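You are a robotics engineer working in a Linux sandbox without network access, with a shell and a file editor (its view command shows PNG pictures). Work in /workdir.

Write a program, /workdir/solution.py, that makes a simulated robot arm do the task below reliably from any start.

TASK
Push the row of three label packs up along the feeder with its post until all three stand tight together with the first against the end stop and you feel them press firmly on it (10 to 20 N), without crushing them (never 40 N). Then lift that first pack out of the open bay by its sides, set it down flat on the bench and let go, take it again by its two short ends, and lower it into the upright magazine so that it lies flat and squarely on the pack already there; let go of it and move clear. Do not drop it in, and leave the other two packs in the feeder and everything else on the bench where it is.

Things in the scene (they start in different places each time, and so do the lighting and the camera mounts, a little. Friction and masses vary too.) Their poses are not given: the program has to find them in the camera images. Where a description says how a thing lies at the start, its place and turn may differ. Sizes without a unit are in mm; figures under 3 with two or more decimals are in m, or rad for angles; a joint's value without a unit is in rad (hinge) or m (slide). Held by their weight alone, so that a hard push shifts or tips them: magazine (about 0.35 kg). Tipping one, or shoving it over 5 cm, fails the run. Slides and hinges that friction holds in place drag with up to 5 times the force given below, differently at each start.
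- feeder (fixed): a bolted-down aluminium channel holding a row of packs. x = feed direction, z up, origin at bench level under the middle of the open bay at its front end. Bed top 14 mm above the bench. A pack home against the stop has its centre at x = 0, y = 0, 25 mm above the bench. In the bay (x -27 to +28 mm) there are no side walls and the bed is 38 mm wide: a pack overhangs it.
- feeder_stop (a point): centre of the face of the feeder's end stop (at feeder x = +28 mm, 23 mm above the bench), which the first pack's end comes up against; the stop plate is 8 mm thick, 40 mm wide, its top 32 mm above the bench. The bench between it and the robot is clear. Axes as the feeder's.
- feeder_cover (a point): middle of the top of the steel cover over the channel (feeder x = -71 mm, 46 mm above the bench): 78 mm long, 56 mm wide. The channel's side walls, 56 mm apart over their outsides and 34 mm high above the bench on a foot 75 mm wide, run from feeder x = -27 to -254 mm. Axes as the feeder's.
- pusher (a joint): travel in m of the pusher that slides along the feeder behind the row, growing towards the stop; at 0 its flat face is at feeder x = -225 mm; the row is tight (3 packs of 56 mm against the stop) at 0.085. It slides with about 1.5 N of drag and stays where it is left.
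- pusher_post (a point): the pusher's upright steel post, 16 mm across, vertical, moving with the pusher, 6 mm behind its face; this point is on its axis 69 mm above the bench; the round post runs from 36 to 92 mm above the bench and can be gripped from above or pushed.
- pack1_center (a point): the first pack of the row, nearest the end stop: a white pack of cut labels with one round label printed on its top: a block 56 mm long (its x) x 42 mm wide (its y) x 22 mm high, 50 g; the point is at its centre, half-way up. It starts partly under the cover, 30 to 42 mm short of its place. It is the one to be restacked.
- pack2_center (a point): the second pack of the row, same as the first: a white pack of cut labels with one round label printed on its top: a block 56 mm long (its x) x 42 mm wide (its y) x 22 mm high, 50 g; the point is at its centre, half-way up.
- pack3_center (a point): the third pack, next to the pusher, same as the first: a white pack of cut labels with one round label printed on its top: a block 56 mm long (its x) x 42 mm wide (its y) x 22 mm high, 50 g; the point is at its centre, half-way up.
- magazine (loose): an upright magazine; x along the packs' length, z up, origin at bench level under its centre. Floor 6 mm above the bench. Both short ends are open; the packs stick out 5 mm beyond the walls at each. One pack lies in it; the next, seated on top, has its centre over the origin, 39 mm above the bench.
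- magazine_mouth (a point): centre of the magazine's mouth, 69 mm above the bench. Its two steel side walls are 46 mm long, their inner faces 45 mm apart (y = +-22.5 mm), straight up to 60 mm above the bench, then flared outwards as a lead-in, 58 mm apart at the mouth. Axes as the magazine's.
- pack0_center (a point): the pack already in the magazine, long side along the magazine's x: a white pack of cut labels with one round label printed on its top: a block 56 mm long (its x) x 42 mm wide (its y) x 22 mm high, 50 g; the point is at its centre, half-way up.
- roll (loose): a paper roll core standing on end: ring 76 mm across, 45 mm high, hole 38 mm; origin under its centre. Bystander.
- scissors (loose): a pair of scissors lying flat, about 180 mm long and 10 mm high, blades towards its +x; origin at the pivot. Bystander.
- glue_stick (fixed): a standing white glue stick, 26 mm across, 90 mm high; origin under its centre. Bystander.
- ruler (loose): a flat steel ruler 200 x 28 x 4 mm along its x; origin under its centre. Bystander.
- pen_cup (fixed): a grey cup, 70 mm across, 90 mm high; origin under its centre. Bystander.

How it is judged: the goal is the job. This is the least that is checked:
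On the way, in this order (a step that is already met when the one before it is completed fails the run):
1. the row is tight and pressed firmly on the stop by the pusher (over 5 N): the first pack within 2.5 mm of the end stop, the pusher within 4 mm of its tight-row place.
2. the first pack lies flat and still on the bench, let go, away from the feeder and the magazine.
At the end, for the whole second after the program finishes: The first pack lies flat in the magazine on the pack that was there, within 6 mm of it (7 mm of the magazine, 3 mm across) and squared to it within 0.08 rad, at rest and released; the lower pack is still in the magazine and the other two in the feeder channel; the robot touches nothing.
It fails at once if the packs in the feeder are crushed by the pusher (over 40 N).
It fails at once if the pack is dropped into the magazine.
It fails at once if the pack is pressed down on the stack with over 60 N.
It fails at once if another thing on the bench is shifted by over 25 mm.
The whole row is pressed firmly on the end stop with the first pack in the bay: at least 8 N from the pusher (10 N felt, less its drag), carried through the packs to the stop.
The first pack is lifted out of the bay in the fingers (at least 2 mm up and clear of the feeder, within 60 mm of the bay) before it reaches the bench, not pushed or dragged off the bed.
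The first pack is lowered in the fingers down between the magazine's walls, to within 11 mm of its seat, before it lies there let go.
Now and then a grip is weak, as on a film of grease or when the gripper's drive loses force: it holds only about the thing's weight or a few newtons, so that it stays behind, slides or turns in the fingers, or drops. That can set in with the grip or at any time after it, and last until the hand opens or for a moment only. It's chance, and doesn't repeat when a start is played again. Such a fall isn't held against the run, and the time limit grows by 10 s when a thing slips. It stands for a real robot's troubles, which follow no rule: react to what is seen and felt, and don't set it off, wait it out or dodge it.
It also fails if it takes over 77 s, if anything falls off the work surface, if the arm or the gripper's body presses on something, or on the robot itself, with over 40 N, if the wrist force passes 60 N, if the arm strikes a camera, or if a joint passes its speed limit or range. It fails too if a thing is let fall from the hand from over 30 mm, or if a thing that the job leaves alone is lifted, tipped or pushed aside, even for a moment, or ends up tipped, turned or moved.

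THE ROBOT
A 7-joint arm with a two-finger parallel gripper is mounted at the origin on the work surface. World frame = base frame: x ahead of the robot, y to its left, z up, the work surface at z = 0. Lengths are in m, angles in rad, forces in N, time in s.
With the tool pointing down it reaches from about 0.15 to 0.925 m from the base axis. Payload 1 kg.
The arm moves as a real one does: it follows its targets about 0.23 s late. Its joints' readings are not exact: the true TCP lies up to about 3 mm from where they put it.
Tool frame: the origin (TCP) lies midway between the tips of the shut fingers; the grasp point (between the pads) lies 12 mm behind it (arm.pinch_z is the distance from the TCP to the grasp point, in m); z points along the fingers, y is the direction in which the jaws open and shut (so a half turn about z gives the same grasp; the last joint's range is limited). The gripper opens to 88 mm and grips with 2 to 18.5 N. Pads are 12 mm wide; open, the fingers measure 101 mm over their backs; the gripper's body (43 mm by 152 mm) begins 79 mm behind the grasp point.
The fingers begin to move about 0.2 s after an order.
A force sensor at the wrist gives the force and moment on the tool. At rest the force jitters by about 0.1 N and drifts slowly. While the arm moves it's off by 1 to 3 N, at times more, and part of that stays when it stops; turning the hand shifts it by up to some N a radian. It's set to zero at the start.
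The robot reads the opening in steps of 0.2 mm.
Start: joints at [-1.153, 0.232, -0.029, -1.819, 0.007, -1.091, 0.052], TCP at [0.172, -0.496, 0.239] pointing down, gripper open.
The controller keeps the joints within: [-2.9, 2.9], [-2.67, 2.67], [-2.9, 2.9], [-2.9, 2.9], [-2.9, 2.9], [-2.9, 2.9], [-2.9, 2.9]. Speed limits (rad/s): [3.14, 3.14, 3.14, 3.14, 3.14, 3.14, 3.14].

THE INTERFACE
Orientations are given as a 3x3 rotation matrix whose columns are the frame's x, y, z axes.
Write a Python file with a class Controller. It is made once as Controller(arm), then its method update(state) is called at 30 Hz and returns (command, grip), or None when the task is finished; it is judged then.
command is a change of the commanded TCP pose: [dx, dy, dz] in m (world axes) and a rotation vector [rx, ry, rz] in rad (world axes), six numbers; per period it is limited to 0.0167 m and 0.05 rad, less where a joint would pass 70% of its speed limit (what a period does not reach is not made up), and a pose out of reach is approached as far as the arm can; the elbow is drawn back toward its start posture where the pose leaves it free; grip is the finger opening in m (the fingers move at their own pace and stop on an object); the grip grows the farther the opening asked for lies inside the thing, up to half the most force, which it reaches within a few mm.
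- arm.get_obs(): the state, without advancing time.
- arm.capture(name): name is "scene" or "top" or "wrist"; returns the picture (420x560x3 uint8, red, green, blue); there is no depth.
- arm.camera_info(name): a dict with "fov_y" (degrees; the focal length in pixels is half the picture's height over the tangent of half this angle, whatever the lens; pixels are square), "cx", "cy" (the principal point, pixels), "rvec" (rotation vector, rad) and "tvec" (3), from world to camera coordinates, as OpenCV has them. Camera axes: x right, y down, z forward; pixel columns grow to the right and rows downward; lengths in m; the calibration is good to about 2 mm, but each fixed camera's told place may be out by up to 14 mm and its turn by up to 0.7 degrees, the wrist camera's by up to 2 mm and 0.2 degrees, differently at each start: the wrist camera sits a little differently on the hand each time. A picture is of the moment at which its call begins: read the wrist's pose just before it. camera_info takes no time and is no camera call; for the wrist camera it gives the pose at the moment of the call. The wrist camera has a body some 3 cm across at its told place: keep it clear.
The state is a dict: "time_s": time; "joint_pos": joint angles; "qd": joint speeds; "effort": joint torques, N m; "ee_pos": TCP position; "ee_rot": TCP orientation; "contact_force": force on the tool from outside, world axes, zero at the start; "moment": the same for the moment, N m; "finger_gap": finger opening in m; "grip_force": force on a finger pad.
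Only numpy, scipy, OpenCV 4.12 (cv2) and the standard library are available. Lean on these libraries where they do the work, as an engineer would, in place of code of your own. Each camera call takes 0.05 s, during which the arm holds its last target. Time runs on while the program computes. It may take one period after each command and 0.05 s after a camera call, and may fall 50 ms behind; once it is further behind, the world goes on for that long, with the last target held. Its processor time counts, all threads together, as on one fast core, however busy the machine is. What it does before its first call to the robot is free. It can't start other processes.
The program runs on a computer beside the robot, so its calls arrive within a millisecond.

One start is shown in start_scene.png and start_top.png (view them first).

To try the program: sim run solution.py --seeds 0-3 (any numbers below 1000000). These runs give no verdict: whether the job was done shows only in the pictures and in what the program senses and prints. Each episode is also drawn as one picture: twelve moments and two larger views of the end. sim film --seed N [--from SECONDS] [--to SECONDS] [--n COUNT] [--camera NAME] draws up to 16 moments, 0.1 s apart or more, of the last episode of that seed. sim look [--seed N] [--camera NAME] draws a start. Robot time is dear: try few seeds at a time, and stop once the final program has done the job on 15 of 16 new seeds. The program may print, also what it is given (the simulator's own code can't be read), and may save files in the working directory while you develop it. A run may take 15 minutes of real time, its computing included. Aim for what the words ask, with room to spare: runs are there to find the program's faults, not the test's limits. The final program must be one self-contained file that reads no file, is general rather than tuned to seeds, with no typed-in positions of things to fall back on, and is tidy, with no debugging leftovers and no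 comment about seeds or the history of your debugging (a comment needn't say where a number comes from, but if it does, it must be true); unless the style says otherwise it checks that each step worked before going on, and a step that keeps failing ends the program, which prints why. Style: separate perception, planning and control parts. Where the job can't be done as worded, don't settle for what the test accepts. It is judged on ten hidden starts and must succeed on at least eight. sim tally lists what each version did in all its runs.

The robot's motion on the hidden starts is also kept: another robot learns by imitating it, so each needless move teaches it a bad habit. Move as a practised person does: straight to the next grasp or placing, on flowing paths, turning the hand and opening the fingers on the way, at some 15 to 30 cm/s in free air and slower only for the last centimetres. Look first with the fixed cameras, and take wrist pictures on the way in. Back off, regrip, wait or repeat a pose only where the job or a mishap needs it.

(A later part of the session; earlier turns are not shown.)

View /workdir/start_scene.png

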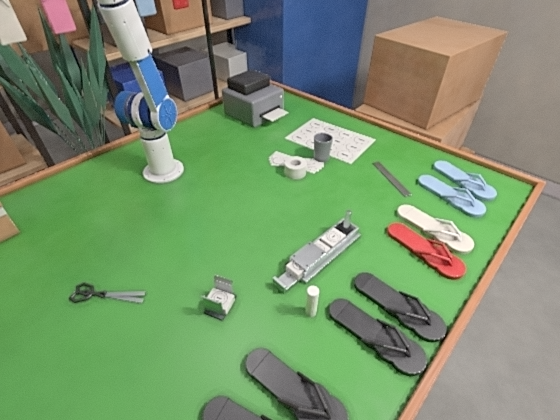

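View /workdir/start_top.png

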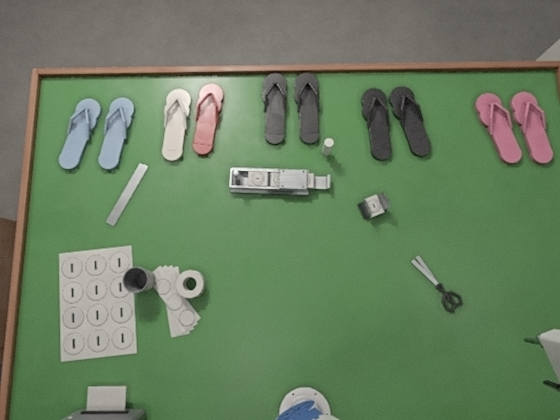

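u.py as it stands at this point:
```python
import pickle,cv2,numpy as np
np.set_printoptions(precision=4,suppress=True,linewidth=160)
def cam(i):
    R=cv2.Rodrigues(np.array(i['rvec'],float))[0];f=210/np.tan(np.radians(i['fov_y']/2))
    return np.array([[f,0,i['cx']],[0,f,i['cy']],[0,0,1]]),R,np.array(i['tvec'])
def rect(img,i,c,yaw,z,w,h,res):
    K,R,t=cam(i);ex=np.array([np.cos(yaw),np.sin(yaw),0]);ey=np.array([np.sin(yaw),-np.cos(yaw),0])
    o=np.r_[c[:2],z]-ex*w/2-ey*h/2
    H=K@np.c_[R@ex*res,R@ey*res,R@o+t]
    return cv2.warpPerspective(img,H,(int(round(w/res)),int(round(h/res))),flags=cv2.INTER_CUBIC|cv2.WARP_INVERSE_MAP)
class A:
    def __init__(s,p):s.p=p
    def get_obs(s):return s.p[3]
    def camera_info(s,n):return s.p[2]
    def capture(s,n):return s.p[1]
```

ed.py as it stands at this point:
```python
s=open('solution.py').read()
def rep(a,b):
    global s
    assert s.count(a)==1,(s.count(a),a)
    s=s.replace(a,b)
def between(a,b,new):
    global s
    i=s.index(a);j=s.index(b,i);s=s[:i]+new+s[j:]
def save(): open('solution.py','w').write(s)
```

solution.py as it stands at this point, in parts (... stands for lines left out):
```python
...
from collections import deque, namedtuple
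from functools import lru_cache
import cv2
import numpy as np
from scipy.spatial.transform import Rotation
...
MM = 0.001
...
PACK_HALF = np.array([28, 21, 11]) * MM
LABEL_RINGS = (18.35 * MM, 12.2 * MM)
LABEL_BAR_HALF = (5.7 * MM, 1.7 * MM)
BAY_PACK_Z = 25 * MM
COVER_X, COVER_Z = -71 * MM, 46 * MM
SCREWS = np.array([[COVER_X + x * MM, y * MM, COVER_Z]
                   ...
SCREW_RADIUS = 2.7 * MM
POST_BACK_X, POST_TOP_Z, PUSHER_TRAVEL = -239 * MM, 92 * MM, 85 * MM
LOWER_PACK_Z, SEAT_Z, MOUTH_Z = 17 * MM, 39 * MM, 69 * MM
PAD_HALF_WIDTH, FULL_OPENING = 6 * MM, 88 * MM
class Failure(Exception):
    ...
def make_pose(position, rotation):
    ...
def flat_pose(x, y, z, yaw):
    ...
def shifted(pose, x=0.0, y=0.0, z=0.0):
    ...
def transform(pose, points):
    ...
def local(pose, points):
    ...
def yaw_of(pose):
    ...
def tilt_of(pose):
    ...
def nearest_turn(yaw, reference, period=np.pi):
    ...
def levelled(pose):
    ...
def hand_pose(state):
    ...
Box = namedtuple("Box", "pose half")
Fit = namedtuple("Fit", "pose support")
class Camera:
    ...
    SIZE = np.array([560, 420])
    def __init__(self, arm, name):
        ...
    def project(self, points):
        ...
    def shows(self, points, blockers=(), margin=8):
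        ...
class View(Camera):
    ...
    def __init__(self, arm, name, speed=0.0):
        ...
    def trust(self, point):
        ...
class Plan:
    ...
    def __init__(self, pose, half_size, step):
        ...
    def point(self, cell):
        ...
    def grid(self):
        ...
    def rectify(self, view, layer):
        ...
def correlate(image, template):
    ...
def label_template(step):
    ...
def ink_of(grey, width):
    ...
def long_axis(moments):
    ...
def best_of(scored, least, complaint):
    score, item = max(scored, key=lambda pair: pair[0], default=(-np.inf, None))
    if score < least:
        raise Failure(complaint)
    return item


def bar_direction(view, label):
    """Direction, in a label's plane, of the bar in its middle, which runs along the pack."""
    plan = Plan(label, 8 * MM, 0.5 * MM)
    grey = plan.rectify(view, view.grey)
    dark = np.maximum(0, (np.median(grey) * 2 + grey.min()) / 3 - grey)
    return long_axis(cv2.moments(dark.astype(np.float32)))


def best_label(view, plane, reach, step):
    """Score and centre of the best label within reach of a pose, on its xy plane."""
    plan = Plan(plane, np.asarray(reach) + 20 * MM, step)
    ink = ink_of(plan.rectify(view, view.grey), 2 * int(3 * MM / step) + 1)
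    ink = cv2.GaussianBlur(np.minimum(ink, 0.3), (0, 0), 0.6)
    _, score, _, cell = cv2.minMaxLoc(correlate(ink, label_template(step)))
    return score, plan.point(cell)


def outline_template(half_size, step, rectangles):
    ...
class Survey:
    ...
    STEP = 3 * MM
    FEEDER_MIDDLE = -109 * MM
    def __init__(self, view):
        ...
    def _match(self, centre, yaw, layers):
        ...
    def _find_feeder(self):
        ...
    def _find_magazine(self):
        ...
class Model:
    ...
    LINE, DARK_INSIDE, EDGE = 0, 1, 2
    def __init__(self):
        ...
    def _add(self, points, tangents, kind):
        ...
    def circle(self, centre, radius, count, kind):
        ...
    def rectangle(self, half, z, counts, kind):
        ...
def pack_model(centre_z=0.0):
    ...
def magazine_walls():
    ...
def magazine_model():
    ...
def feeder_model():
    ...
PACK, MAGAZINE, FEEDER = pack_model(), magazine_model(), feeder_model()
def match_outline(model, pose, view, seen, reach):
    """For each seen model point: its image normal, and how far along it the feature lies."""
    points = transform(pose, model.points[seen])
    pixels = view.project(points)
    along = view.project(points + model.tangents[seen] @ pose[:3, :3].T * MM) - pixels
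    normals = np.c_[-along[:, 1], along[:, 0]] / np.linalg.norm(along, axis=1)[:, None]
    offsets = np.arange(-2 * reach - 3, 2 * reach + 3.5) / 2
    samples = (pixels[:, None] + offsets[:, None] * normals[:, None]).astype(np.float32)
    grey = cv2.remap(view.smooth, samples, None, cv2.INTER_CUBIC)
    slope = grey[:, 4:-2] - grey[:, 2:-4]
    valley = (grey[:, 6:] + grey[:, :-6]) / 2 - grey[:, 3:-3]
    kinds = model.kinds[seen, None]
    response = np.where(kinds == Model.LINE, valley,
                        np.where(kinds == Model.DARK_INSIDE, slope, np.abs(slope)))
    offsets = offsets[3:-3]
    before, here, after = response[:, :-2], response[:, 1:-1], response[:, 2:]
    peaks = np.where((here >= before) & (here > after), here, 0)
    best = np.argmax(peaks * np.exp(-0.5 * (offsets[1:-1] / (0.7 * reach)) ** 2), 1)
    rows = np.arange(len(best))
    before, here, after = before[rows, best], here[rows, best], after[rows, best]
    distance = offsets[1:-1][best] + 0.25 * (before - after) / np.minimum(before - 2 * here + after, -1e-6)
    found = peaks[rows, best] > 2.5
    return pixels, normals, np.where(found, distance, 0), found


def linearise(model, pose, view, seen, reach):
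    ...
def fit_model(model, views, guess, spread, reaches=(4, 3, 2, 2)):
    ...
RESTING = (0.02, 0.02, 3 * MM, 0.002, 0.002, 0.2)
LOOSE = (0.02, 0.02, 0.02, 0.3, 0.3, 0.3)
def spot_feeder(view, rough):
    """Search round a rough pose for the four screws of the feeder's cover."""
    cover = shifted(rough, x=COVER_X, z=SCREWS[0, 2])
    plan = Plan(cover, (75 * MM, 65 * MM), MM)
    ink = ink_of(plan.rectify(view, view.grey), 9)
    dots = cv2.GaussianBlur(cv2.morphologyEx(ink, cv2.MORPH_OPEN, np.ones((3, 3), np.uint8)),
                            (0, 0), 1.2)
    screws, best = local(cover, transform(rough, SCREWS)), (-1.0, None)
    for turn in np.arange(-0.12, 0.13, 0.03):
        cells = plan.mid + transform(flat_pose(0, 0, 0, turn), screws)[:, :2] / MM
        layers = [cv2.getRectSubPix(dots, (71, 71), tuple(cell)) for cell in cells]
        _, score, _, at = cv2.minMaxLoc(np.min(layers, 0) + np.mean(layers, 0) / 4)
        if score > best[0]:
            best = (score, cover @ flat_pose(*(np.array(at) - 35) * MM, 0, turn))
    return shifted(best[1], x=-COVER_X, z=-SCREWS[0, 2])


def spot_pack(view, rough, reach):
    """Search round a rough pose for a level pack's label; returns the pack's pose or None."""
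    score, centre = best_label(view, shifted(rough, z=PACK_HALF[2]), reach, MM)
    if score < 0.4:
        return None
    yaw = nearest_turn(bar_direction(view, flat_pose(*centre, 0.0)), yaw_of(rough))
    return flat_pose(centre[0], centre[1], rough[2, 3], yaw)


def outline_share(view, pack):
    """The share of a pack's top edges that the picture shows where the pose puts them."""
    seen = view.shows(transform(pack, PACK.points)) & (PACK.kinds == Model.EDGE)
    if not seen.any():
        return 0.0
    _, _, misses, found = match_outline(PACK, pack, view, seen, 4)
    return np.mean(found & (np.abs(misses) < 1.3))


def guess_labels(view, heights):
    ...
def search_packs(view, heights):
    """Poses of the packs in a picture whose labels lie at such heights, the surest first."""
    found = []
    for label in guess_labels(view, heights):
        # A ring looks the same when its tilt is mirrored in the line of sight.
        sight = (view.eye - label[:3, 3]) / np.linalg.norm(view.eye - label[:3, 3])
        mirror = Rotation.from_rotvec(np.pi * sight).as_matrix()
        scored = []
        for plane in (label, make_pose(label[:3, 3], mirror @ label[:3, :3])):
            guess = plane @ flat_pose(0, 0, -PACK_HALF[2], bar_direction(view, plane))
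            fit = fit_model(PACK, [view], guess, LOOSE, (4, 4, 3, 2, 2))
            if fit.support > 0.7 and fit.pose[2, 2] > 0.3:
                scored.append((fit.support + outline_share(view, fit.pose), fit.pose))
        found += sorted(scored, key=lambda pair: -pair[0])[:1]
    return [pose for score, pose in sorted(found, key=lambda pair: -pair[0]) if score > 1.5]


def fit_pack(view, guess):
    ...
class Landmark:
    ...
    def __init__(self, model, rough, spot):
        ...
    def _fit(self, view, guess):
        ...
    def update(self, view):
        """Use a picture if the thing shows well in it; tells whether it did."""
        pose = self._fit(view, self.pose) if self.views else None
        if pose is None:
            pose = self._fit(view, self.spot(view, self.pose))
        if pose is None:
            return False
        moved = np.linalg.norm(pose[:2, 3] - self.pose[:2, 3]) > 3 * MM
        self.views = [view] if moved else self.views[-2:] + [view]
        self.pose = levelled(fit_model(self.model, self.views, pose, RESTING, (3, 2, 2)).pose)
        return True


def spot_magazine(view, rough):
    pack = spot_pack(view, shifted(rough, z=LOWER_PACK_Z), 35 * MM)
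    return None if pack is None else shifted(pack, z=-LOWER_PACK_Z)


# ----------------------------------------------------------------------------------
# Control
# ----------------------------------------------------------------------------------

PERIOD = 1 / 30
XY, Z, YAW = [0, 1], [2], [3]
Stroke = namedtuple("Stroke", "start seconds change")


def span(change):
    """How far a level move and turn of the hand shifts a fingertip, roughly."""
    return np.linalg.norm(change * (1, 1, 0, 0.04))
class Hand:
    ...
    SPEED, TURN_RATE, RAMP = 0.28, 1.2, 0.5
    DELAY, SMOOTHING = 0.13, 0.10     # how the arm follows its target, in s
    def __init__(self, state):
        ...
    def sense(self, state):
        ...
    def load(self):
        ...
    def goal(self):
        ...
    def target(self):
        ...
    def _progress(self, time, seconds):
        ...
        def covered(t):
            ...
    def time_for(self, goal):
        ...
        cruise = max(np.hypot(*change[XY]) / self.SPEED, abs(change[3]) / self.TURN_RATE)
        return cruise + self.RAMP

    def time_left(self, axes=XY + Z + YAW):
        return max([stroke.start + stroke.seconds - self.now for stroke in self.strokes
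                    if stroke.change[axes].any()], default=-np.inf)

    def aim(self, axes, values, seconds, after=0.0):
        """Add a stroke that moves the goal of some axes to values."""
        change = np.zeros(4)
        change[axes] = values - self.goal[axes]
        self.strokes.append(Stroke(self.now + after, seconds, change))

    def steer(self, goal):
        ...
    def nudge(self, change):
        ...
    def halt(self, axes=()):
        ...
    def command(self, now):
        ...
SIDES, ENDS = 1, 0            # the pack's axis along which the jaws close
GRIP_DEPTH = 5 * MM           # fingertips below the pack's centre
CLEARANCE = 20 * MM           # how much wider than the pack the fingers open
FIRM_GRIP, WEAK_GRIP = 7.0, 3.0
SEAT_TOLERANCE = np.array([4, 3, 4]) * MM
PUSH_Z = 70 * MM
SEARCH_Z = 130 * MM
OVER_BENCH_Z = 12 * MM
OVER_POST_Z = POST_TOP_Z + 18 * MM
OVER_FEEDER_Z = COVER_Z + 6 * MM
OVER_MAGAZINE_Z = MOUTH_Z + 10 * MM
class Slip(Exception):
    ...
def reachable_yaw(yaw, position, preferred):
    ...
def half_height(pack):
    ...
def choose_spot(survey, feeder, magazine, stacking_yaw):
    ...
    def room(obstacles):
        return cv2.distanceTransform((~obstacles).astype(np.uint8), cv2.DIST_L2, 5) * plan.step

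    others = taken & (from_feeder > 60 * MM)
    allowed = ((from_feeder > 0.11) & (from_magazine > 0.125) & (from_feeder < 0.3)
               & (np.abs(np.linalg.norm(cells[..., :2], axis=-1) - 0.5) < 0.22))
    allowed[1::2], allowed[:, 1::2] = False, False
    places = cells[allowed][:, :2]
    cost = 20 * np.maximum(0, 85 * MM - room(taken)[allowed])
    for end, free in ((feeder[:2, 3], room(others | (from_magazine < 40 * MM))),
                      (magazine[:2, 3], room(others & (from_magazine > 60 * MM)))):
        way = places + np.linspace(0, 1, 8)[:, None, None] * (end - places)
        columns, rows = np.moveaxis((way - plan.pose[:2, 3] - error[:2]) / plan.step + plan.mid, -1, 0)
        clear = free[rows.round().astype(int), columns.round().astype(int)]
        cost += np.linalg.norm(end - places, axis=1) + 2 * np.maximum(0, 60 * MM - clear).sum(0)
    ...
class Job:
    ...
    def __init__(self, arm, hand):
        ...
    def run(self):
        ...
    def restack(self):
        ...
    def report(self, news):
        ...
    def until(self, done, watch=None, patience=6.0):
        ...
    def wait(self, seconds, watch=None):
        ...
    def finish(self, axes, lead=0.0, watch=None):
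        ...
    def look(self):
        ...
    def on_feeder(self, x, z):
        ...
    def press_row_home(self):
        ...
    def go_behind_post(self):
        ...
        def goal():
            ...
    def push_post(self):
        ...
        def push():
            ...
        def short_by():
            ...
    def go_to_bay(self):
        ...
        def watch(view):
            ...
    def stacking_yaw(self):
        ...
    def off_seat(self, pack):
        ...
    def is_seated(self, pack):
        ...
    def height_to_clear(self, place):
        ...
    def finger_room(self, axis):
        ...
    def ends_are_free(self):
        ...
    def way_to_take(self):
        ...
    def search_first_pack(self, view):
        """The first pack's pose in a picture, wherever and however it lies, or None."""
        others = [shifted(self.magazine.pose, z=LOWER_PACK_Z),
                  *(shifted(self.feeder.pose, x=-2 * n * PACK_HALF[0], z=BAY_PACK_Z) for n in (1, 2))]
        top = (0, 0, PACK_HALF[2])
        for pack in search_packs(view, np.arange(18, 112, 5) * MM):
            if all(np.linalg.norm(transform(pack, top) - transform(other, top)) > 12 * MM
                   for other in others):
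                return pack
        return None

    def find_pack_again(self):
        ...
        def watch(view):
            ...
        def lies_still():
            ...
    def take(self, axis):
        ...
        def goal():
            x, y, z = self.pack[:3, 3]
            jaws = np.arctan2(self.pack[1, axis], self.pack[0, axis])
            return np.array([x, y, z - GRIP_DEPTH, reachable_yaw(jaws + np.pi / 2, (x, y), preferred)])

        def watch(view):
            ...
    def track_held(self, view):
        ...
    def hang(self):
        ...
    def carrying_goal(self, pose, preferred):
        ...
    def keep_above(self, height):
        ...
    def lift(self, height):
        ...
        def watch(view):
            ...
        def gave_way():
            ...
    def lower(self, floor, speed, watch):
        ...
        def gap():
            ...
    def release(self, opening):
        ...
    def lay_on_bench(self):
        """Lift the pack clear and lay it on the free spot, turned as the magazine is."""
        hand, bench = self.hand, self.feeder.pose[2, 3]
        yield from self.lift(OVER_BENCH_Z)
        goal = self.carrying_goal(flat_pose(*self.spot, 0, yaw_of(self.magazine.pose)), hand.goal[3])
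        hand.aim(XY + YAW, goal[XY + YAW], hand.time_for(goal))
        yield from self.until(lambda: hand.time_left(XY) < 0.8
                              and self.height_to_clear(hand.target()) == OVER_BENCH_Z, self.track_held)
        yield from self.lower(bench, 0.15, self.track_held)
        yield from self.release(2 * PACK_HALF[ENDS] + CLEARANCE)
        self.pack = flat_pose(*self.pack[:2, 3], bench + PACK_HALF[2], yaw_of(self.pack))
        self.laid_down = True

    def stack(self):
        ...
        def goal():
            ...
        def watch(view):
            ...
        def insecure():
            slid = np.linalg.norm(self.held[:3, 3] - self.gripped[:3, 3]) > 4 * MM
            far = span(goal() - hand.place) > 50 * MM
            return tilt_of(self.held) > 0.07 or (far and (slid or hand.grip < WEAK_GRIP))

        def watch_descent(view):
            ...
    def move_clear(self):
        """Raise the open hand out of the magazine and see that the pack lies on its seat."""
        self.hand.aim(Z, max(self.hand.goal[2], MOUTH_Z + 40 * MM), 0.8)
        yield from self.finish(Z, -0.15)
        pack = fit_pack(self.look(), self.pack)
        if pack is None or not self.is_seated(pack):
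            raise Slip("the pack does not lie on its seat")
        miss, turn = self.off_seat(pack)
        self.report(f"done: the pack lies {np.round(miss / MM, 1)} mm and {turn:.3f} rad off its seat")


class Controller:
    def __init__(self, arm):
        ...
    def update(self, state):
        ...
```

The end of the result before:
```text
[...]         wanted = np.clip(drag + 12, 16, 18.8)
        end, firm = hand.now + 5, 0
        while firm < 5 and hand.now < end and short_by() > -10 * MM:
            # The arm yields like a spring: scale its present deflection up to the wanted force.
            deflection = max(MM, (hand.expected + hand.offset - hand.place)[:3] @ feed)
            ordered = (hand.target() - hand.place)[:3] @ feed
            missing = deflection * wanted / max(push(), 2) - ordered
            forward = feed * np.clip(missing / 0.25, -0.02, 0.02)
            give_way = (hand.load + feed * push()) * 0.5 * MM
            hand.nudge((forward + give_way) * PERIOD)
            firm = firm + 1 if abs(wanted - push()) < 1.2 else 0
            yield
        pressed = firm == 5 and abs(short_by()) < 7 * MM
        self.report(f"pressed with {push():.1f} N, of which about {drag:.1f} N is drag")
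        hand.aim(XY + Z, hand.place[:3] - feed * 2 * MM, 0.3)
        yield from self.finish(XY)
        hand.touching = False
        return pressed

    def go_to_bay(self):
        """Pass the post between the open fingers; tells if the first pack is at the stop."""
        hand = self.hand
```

```bash
cd /workdir; cat > t9.py <<'E'
from u import *
from solution import *
import glob
good=[];bad=[]
for fn in sorted(glob.glob('data/run_*.pkl')):
    L,P=pickle.load(open(fn,'rb'))
    S=Survey(View(A(P[0]),'top'));M=Landmark(MAGAZINE,S.magazine,spot_magazine);U=[]
    for p in P[1:]:
        v=View(A(p),'wrist');t=p[3]['time_s']
        if t>21:break
        held=p[3]['finger_gap']>.05 and p[3]['grip_force']>1
        if held: v.blockers.append(Box(v.hand@flat_pose(0,0,.0055,np.pi/2),PACK_HALF+.0015))
        if (held or t<2) and M.update(v):U.append(v)
    for v in U:
        for d in (0,.15,.3,.5,.9,1.5):
            f=fit_model(MAGAZINE,[v],M.pose@flat_pose(0,0,0,d),RESTING);e=abs(nearest_turn(yaw_of(f.pose)-yaw_of(M.pose),0))
            if f.support>.7:(good if e<.04 else bad).append((d,e,f.support,outline_share(v,shifted(f.pose,z=LOWER_PACK_Z))))
good,bad=np.array(good),np.array(bad);print(len(good),len(bad));print('good share pct',np.percentile(good[:,3],[0,2,10,50]));print('bad share pct',np.percentile(bad[:,3],[50,90,98,100]));print([(d,(bad[:,0]==d).sum()) for d in (0,.15,.3,.5,.9,1.5)]);print(bad[bad[:,3]>.4])
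info=pickle.load(open('data/p0.pkl','rb'))['top'][1];T=[]
for s in range(72):
    im=cv2.imread(f'data/top_{s}.png');v=View(A(('top',im[...,::-1],info,P[0][3])),'top');S=Survey(v)
    y=reachable_yaw(yaw_of(S.magazine)+np.pi/2,S.magazine[:2,3],yaw_of(S.feeder));p=choose_spot(S,S.feeder,S.magazine,y)
    q=v.project(np.array([S.feeder[:3,3],np.r_[p,0],S.magazine[:3,3]])).astype(np.int32);cv2.polylines(im,[q],False,(0,0,255));cv2.circle(im,tuple(q[1]),17,(255,0,0));T.append(im[130:310,220:450])
cv2.imwrite('m.png',np.vstack([np.hstack(T[i:i+8]) for i in range(0,72,8)]))
E
python3 t9.py
```

View /workdir/m.png

```text
89 188
good share pct [0.25   0.2817 0.5    0.8026]
bad share pct [0.3289 0.4474 0.5488 0.6842]
[(0, np.int64(0)), (0.15, np.int64(22)), (0.3, np.int64(43)), (0.5, np.int64(45)), (0.9, np.int64(39)), (1.5, np.int64(39))]
[[1.5    1.5134 0.7656 0.4605]
 [0.3    0.183  0.9388 0.4074]
 [0.15   0.1153 0.9432 0.4605]
 [0.15   0.1186 0.9318 0.4079]
 [0.15   0.1029 0.9545 0.4079]
 [0.15   0.0719 0.9886 0.4605]
 [0.5    0.4202 0.7727 0.4079]
 [0.5    0.4284 0.8182 0.4079]
 [0.9    1.0191 0.75   0.4474]
 [0.15   0.0559 0.7846 0.4894]
 [0.15   0.0528 0.9773 0.5   ]
 [1.5    1.5667 0.863  0.5263]
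 [0.15   0.0472 1.     0.6842]
 [0.15   0.0535 0.9659 0.5312]
 [0.15   0.0913 0.76   0.5484]
 [0.15   0.1293 0.9545 0.4342]
 [1.5    1.5644 0.8571 0.6316]
 [1.5    1.5683 0.7115 0.5   ]
 [0.3    0.2524 0.9091 0.4474]
 [0.5    0.4819 0.8533 0.4262]
 [0.15   0.1017 0.9432 0.4868]
 [0.3    0.1502 0.9286 0.4565]
 [0.15   0.0508 0.8409 0.6027]
 [0.3    0.1611 0.9318 0.4627]
 [0.9    1.007  0.75   0.4133]
 [0.5    0.4929 0.875  0.4211]
 [0.9    0.9299 0.8033 0.4211]
 [0.3    0.0796 0.9863 0.5   ]
 [0.5    0.5019 0.7714 0.4211]
 [1.5    1.5354 0.7125 0.4474]
 [1.5    1.5683 0.8235 0.55  ]
 [0.15   0.1123 0.9545 0.4342]
 [0.9    0.9284 0.8636 0.4342]
 [1.5    1.4927 0.875  0.4079]
 [0.15   0.0996 0.9773 0.4868]
 [0.5    0.318  0.8696 0.4043]]
```

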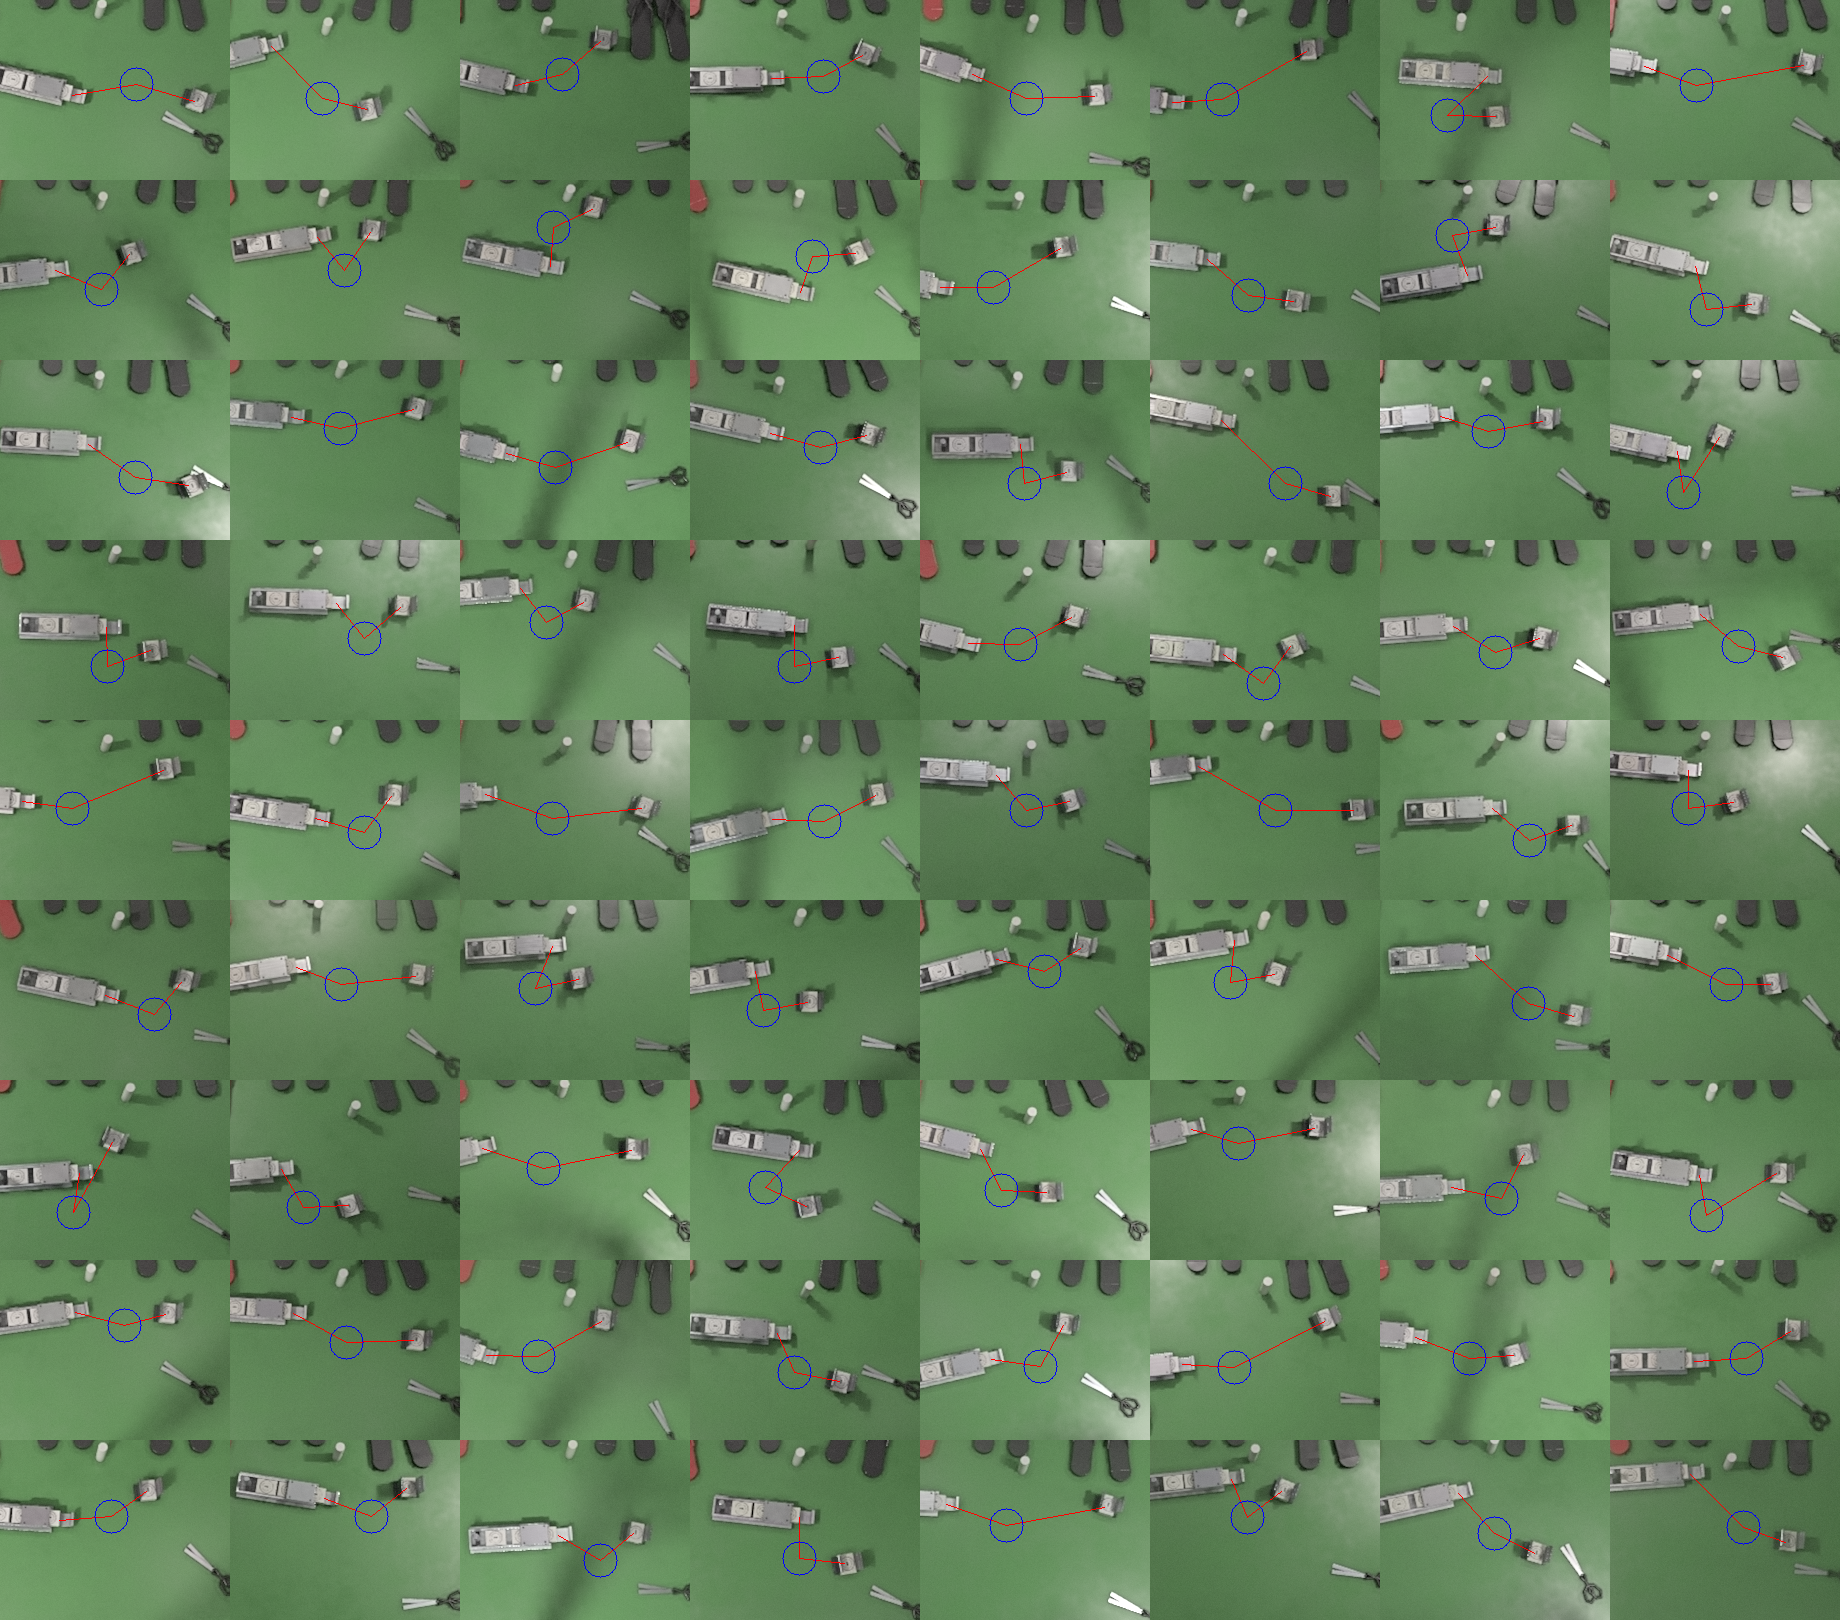

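```bash
cd /workdir; python3 - <<'E'
from ed import *
import ed
between('def bar_direction','def best_label','')
between('def spot_pack(','def outline_share','''def best_turn(view, pack):
    """A pack's pose, turned about its label until its bar and edges fit the picture best."""
    turns = np.array([flat_pose(0, 0, 0, yaw)[:3, :3].T for yaw in np.arange(-50, 50) * np.pi / 100])
    score = 0
    for kind, sign in ((Model.DARK_INSIDE, -1), (Model.EDGE, 1)):
        points = PACK.points[PACK.kinds == kind]
        outward = np.cross(PACK.tangents[PACK.kinds == kind], (0, 0, MM))
        inside, outside = (
            cv2.remap(view.smooth, view.project(transform(pack, side @ turns)).astype(np.float32),
                      None, cv2.INTER_LINEAR, borderMode=cv2.BORDER_REPLICATE)
            for side in (points - outward, points + outward))
        score += np.clip(sign * (inside - outside) / (inside + outside + 20), 0, 0.3).mean(1)
    return pack @ make_pose((0, 0, 0), turns[np.argmax(score)].T)


''')
between('def spot_magazine','# -------','''def spot_magazine(view, rough):
    """Search round a rough pose for the label of the magazine's pack; None if there is none."""
    top = shifted(rough, z=LOWER_PACK_Z + PACK_HALF[2])
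    score, centre = best_label(view, top, 35 * MM, MM)
    if score < 0.4:
        return None
    guess = flat_pose(centre[0], centre[1], rough[2, 3], yaw_of(rough))
    centred = levelled(fit_model(MAGAZINE, [view], guess, RESTING).pose)
    return shifted(best_turn(view, shifted(centred, z=LOWER_PACK_Z)), z=-LOWER_PACK_Z)


''')
rep('''            guess = plane @ flat_pose(0, 0, -PACK_HALF[2], bar_direction(view, plane))
''','''            guess = fit_model(PACK, [view], shifted(plane, z=-PACK_HALF[2]), LOOSE, (4, 3)).pose
            guess = best_turn(view, guess)
''')
rep("LOOSE, (4, 4, 3, 2, 2))","LOOSE)")
rep('''        pose = self._fit(view, self.pose) if self.views else None
        if pose is None:
            pose = self._fit(view, self.spot(view, self.pose))
        if pose is None:
            return False
        moved = np.linalg.norm(pose[:2, 3] - self.pose[:2, 3]) > 3 * MM
''','''        pose = self._fit(view, self.spot(view, self.pose))
        if pose is None and self.views:
            pose = self._fit(view, self.pose)
        if pose is None:
            return False
        moved = (np.linalg.norm(pose[:2, 3] - self.pose[:2, 3]) > 3 * MM
                 or abs(nearest_turn(yaw_of(pose) - yaw_of(self.pose), 0)) > 0.06)
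''')
rep("values, seconds, after=0.0):","values, seconds):");rep("self.now + after,","self.now,")
rep("np.linalg.norm(self.held[:3, 3] - self.gripped[:3, 3]) > 4 * MM","np.linalg.norm((self.held - self.gripped)[[0, 2], 3]) > 4 * MM")
rep('''    distance = offsets[1:-1][best] + 0.25 * (before - after) / np.minimum(before - 2 * here + after, -1e-6)
''','''    curvature = np.minimum(before - 2 * here + after, -1e-6)
    distance = offsets[1:-1][best] + 0.25 * (before - after) / curvature
''')
rep('''        columns, rows = np.moveaxis((way - plan.pose[:2, 3] - error[:2]) / plan.step + plan.mid, -1, 0)
        clear = free[rows.round().astype(int), columns.round().astype(int)]
''','''        steps = np.round((way - cells[0, 0, :2]) / plan.step).astype(int)
        clear = free[steps[..., 1], steps[..., 0]]
''')
rep('''            return np.array([x, y, z - GRIP_DEPTH, reachable_yaw(jaws + np.pi / 2, (x, y), preferred)])
''','''            yaw = reachable_yaw(jaws + np.pi / 2, (x, y), preferred)
            return np.array([x, y, z - GRIP_DEPTH, yaw])
''')
rep('''        yield from self.until(lambda: hand.time_left(XY) < 0.8
                              and self.height_to_clear(hand.target()) == OVER_BENCH_Z, self.track_held)
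''','''        yield from self.finish(XY, 0.8, self.track_held)
        yield from self.until(lambda: self.height_to_clear(hand.target()) == OVER_BENCH_Z)
''')
rep('''f"done: the pack lies {np.round(miss / MM, 1)} mm and {turn:.3f} rad off its seat"''','''f"done, {np.round(miss / MM, 1)} mm and {turn:.3f} rad off the exact seat"''')
rep('"""The first pack\'s pose in a picture, wherever and however it lies, or None."""','"""The first pack\'s pose in a picture, if it lies there label up, or else None."""')
rep("SCREWS[0, 2])\n    plan","COVER_Z)\n    plan");rep("z=-SCREWS[0, 2])","z=-COVER_Z)")
save()
E
cat > t10.py <<'E'
from u import *
from solution import *
import glob,time
for fn in sorted(glob.glob('data/run_*.pkl')):
    L,P=pickle.load(open(fn,'rb'))
    S=Survey(View(A(P[0]),'top'));M=Landmark(MAGAZINE,S.magazine,spot_magazine);U=[];F=Landmark(FEEDER,S.feeder,spot_feeder);fy=[];ok=[];dts=[]
    for p in P[1:]:
        v=View(A(p),'wrist');t=p[3]['time_s']
        if t>21:break
        if 2<t<9 and (F.views or v.shows(transform(F.pose,SCREWS)).all()): fy.append((F.update(v),round(yaw_of(F.pose),3),len(F.views)))
        held=p[3]['finger_gap']>.05 and p[3]['grip_force']>1
        if held:
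            g=fit_pack(v,v.hand@flat_pose(0,0,.0055,np.pi/2));t0=time.process_time()
            k=[q for q in search_packs(v,v.hand[2,3]+np.arange(-4,30,4)*MM)];dts.append(time.process_time()-t0)
            if g is not None: ok.append(bool(k) and abs(nearest_turn(yaw_of(k[0])-yaw_of(g),0))<.03 and tilt_of(k[0])<.05)
            v.blockers.append(Box(v.hand@flat_pose(0,0,.0055,np.pi/2),PACK_HALF+.0015))
        if (held or t<2) and M.update(v):U.append((v,yaw_of(M.pose)))
    E=[]
    for v,_ in U:
        for d in (0,.5,1.5):
            g=spot_magazine(v,M.pose@flat_pose(.01,-.01,0,d));f=M._fit(v,g)
            E.append(np.nan if f is None else nearest_turn(yaw_of(f)-yaw_of(M.pose),0))
    print(fn[-8:-4],np.round([y for _,y in U],3),'max',np.round(np.nanmax(np.abs(E)),3) if E else None,'none',np.isnan(E).sum(),'/',len(E),'search',sum(ok),len(ok),np.round(np.mean(dts or [0]),3));print('     ',[(int(a),float(b),c) for a,b,c in fy])
E
python3 t10.py
```

```text
0003 [-0.132 -0.112 -0.123 -0.127 -0.129 -0.129] max 0.009 none 2 / 18 search 10 10 0.151
      [(1, -1.778, 1), (1, -1.778, 2), (0, -1.778, 2), (0, -1.778, 2), (0, -1.778, 2), (0, -1.778, 2), (1, -1.778, 3)]
2594 [-0.218 -0.218 -0.219 -0.221 -0.222 -0.222 -0.224 -0.222 -0.223] max 0.011 none 0 / 27 search 8 11 0.124
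      [(1, -1.746, 1), (1, -1.746, 2), (1, -1.746, 3), (1, -1.747, 3), (1, -1.747, 3), (0, -1.747, 3), (0, -1.747, 3), (0, -1.747, 3)]
2601 [] max None none 0 / 0 search 0 0 0.0
      [(1, -1.427, 1), (1, -1.43, 2), (1, -1.429, 3), (0, -1.429, 3), (0, -1.429, 3), (1, -1.431, 3), (1, -1.432, 3), (1, -1.434, 3)]
2692 [0.361 0.357 0.358 0.356 0.367 0.367 0.365 0.365 0.365 0.365 0.368 0.371 0.363 0.362] max 0.01 none 4 / 42 search 12 12 0.091
      [(1, -1.644, 1), (1, -1.65, 2), (1, -1.65, 3), (1, -1.649, 3), (1, -1.648, 3), (1, -1.648, 3), (1, -1.648, 3), (0, -1.648, 3)]
2918 [-0.222 -0.23  -0.231] max 0.009 none 0 / 9 search 11 12 0.108
      [(1, -1.71, 1), (1, -1.709, 2), (1, -1.709, 3), (1, -1.708, 3), (1, -1.708, 3)]
7105 [0.039 0.038 0.038] max 0.004 none 0 / 9 search 12 12 0.123
      [(1, -1.682, 1), (1, -1.681, 2), (1, -1.681, 3), (1, -1.68, 3), (1, -1.681, 3), (1, -1.681, 3), (1, -1.681, 3), (0, -1.681, 3)]
7323 [-0.181 -0.179 -0.179 -0.174 -0.174] max 0.008 none 0 / 15 search 5 5 0.216
      [(1, -1.431, 1), (1, -1.432, 2), (1, -1.433, 3), (0, -1.433, 3), (0, -1.433, 3), (1, -1.434, 3), (0, -1.434, 3), (1, -1.431, 3), (1, -1.435, 3)]
8190 [0.159 0.161 0.161 0.161 0.161] max 0.002 none 0 / 15 search 9 9 0.148
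      [(1, -1.779, 1), (1, -1.779, 2), (1, -1.78, 3), (1, -1.78, 3)]
8489 [0.098 0.098 0.099 0.099 0.099] max 0.01 none 1 / 15 search 9 9 0.245
      [(1, -1.633, 1), (1, -1.635, 2), (1, -1.635, 3), (1, -1.635, 3), (1, -1.635, 3), (1, -1.635, 3), (1, -1.635, 3), (0, -1.635, 3)]
8681 [-0.031 -0.031 -0.03 ] max 0.012 none 0 / 9 search 8 10 0.223
      [(1, -1.393, 1), (1, -1.393, 2), (1, -1.393, 3), (1, -1.393, 3), (1, -1.393, 3), (1, -1.392, 3), (1, -1.392, 3), (0, -1.392, 3), (0, -1.392, 3)]
```

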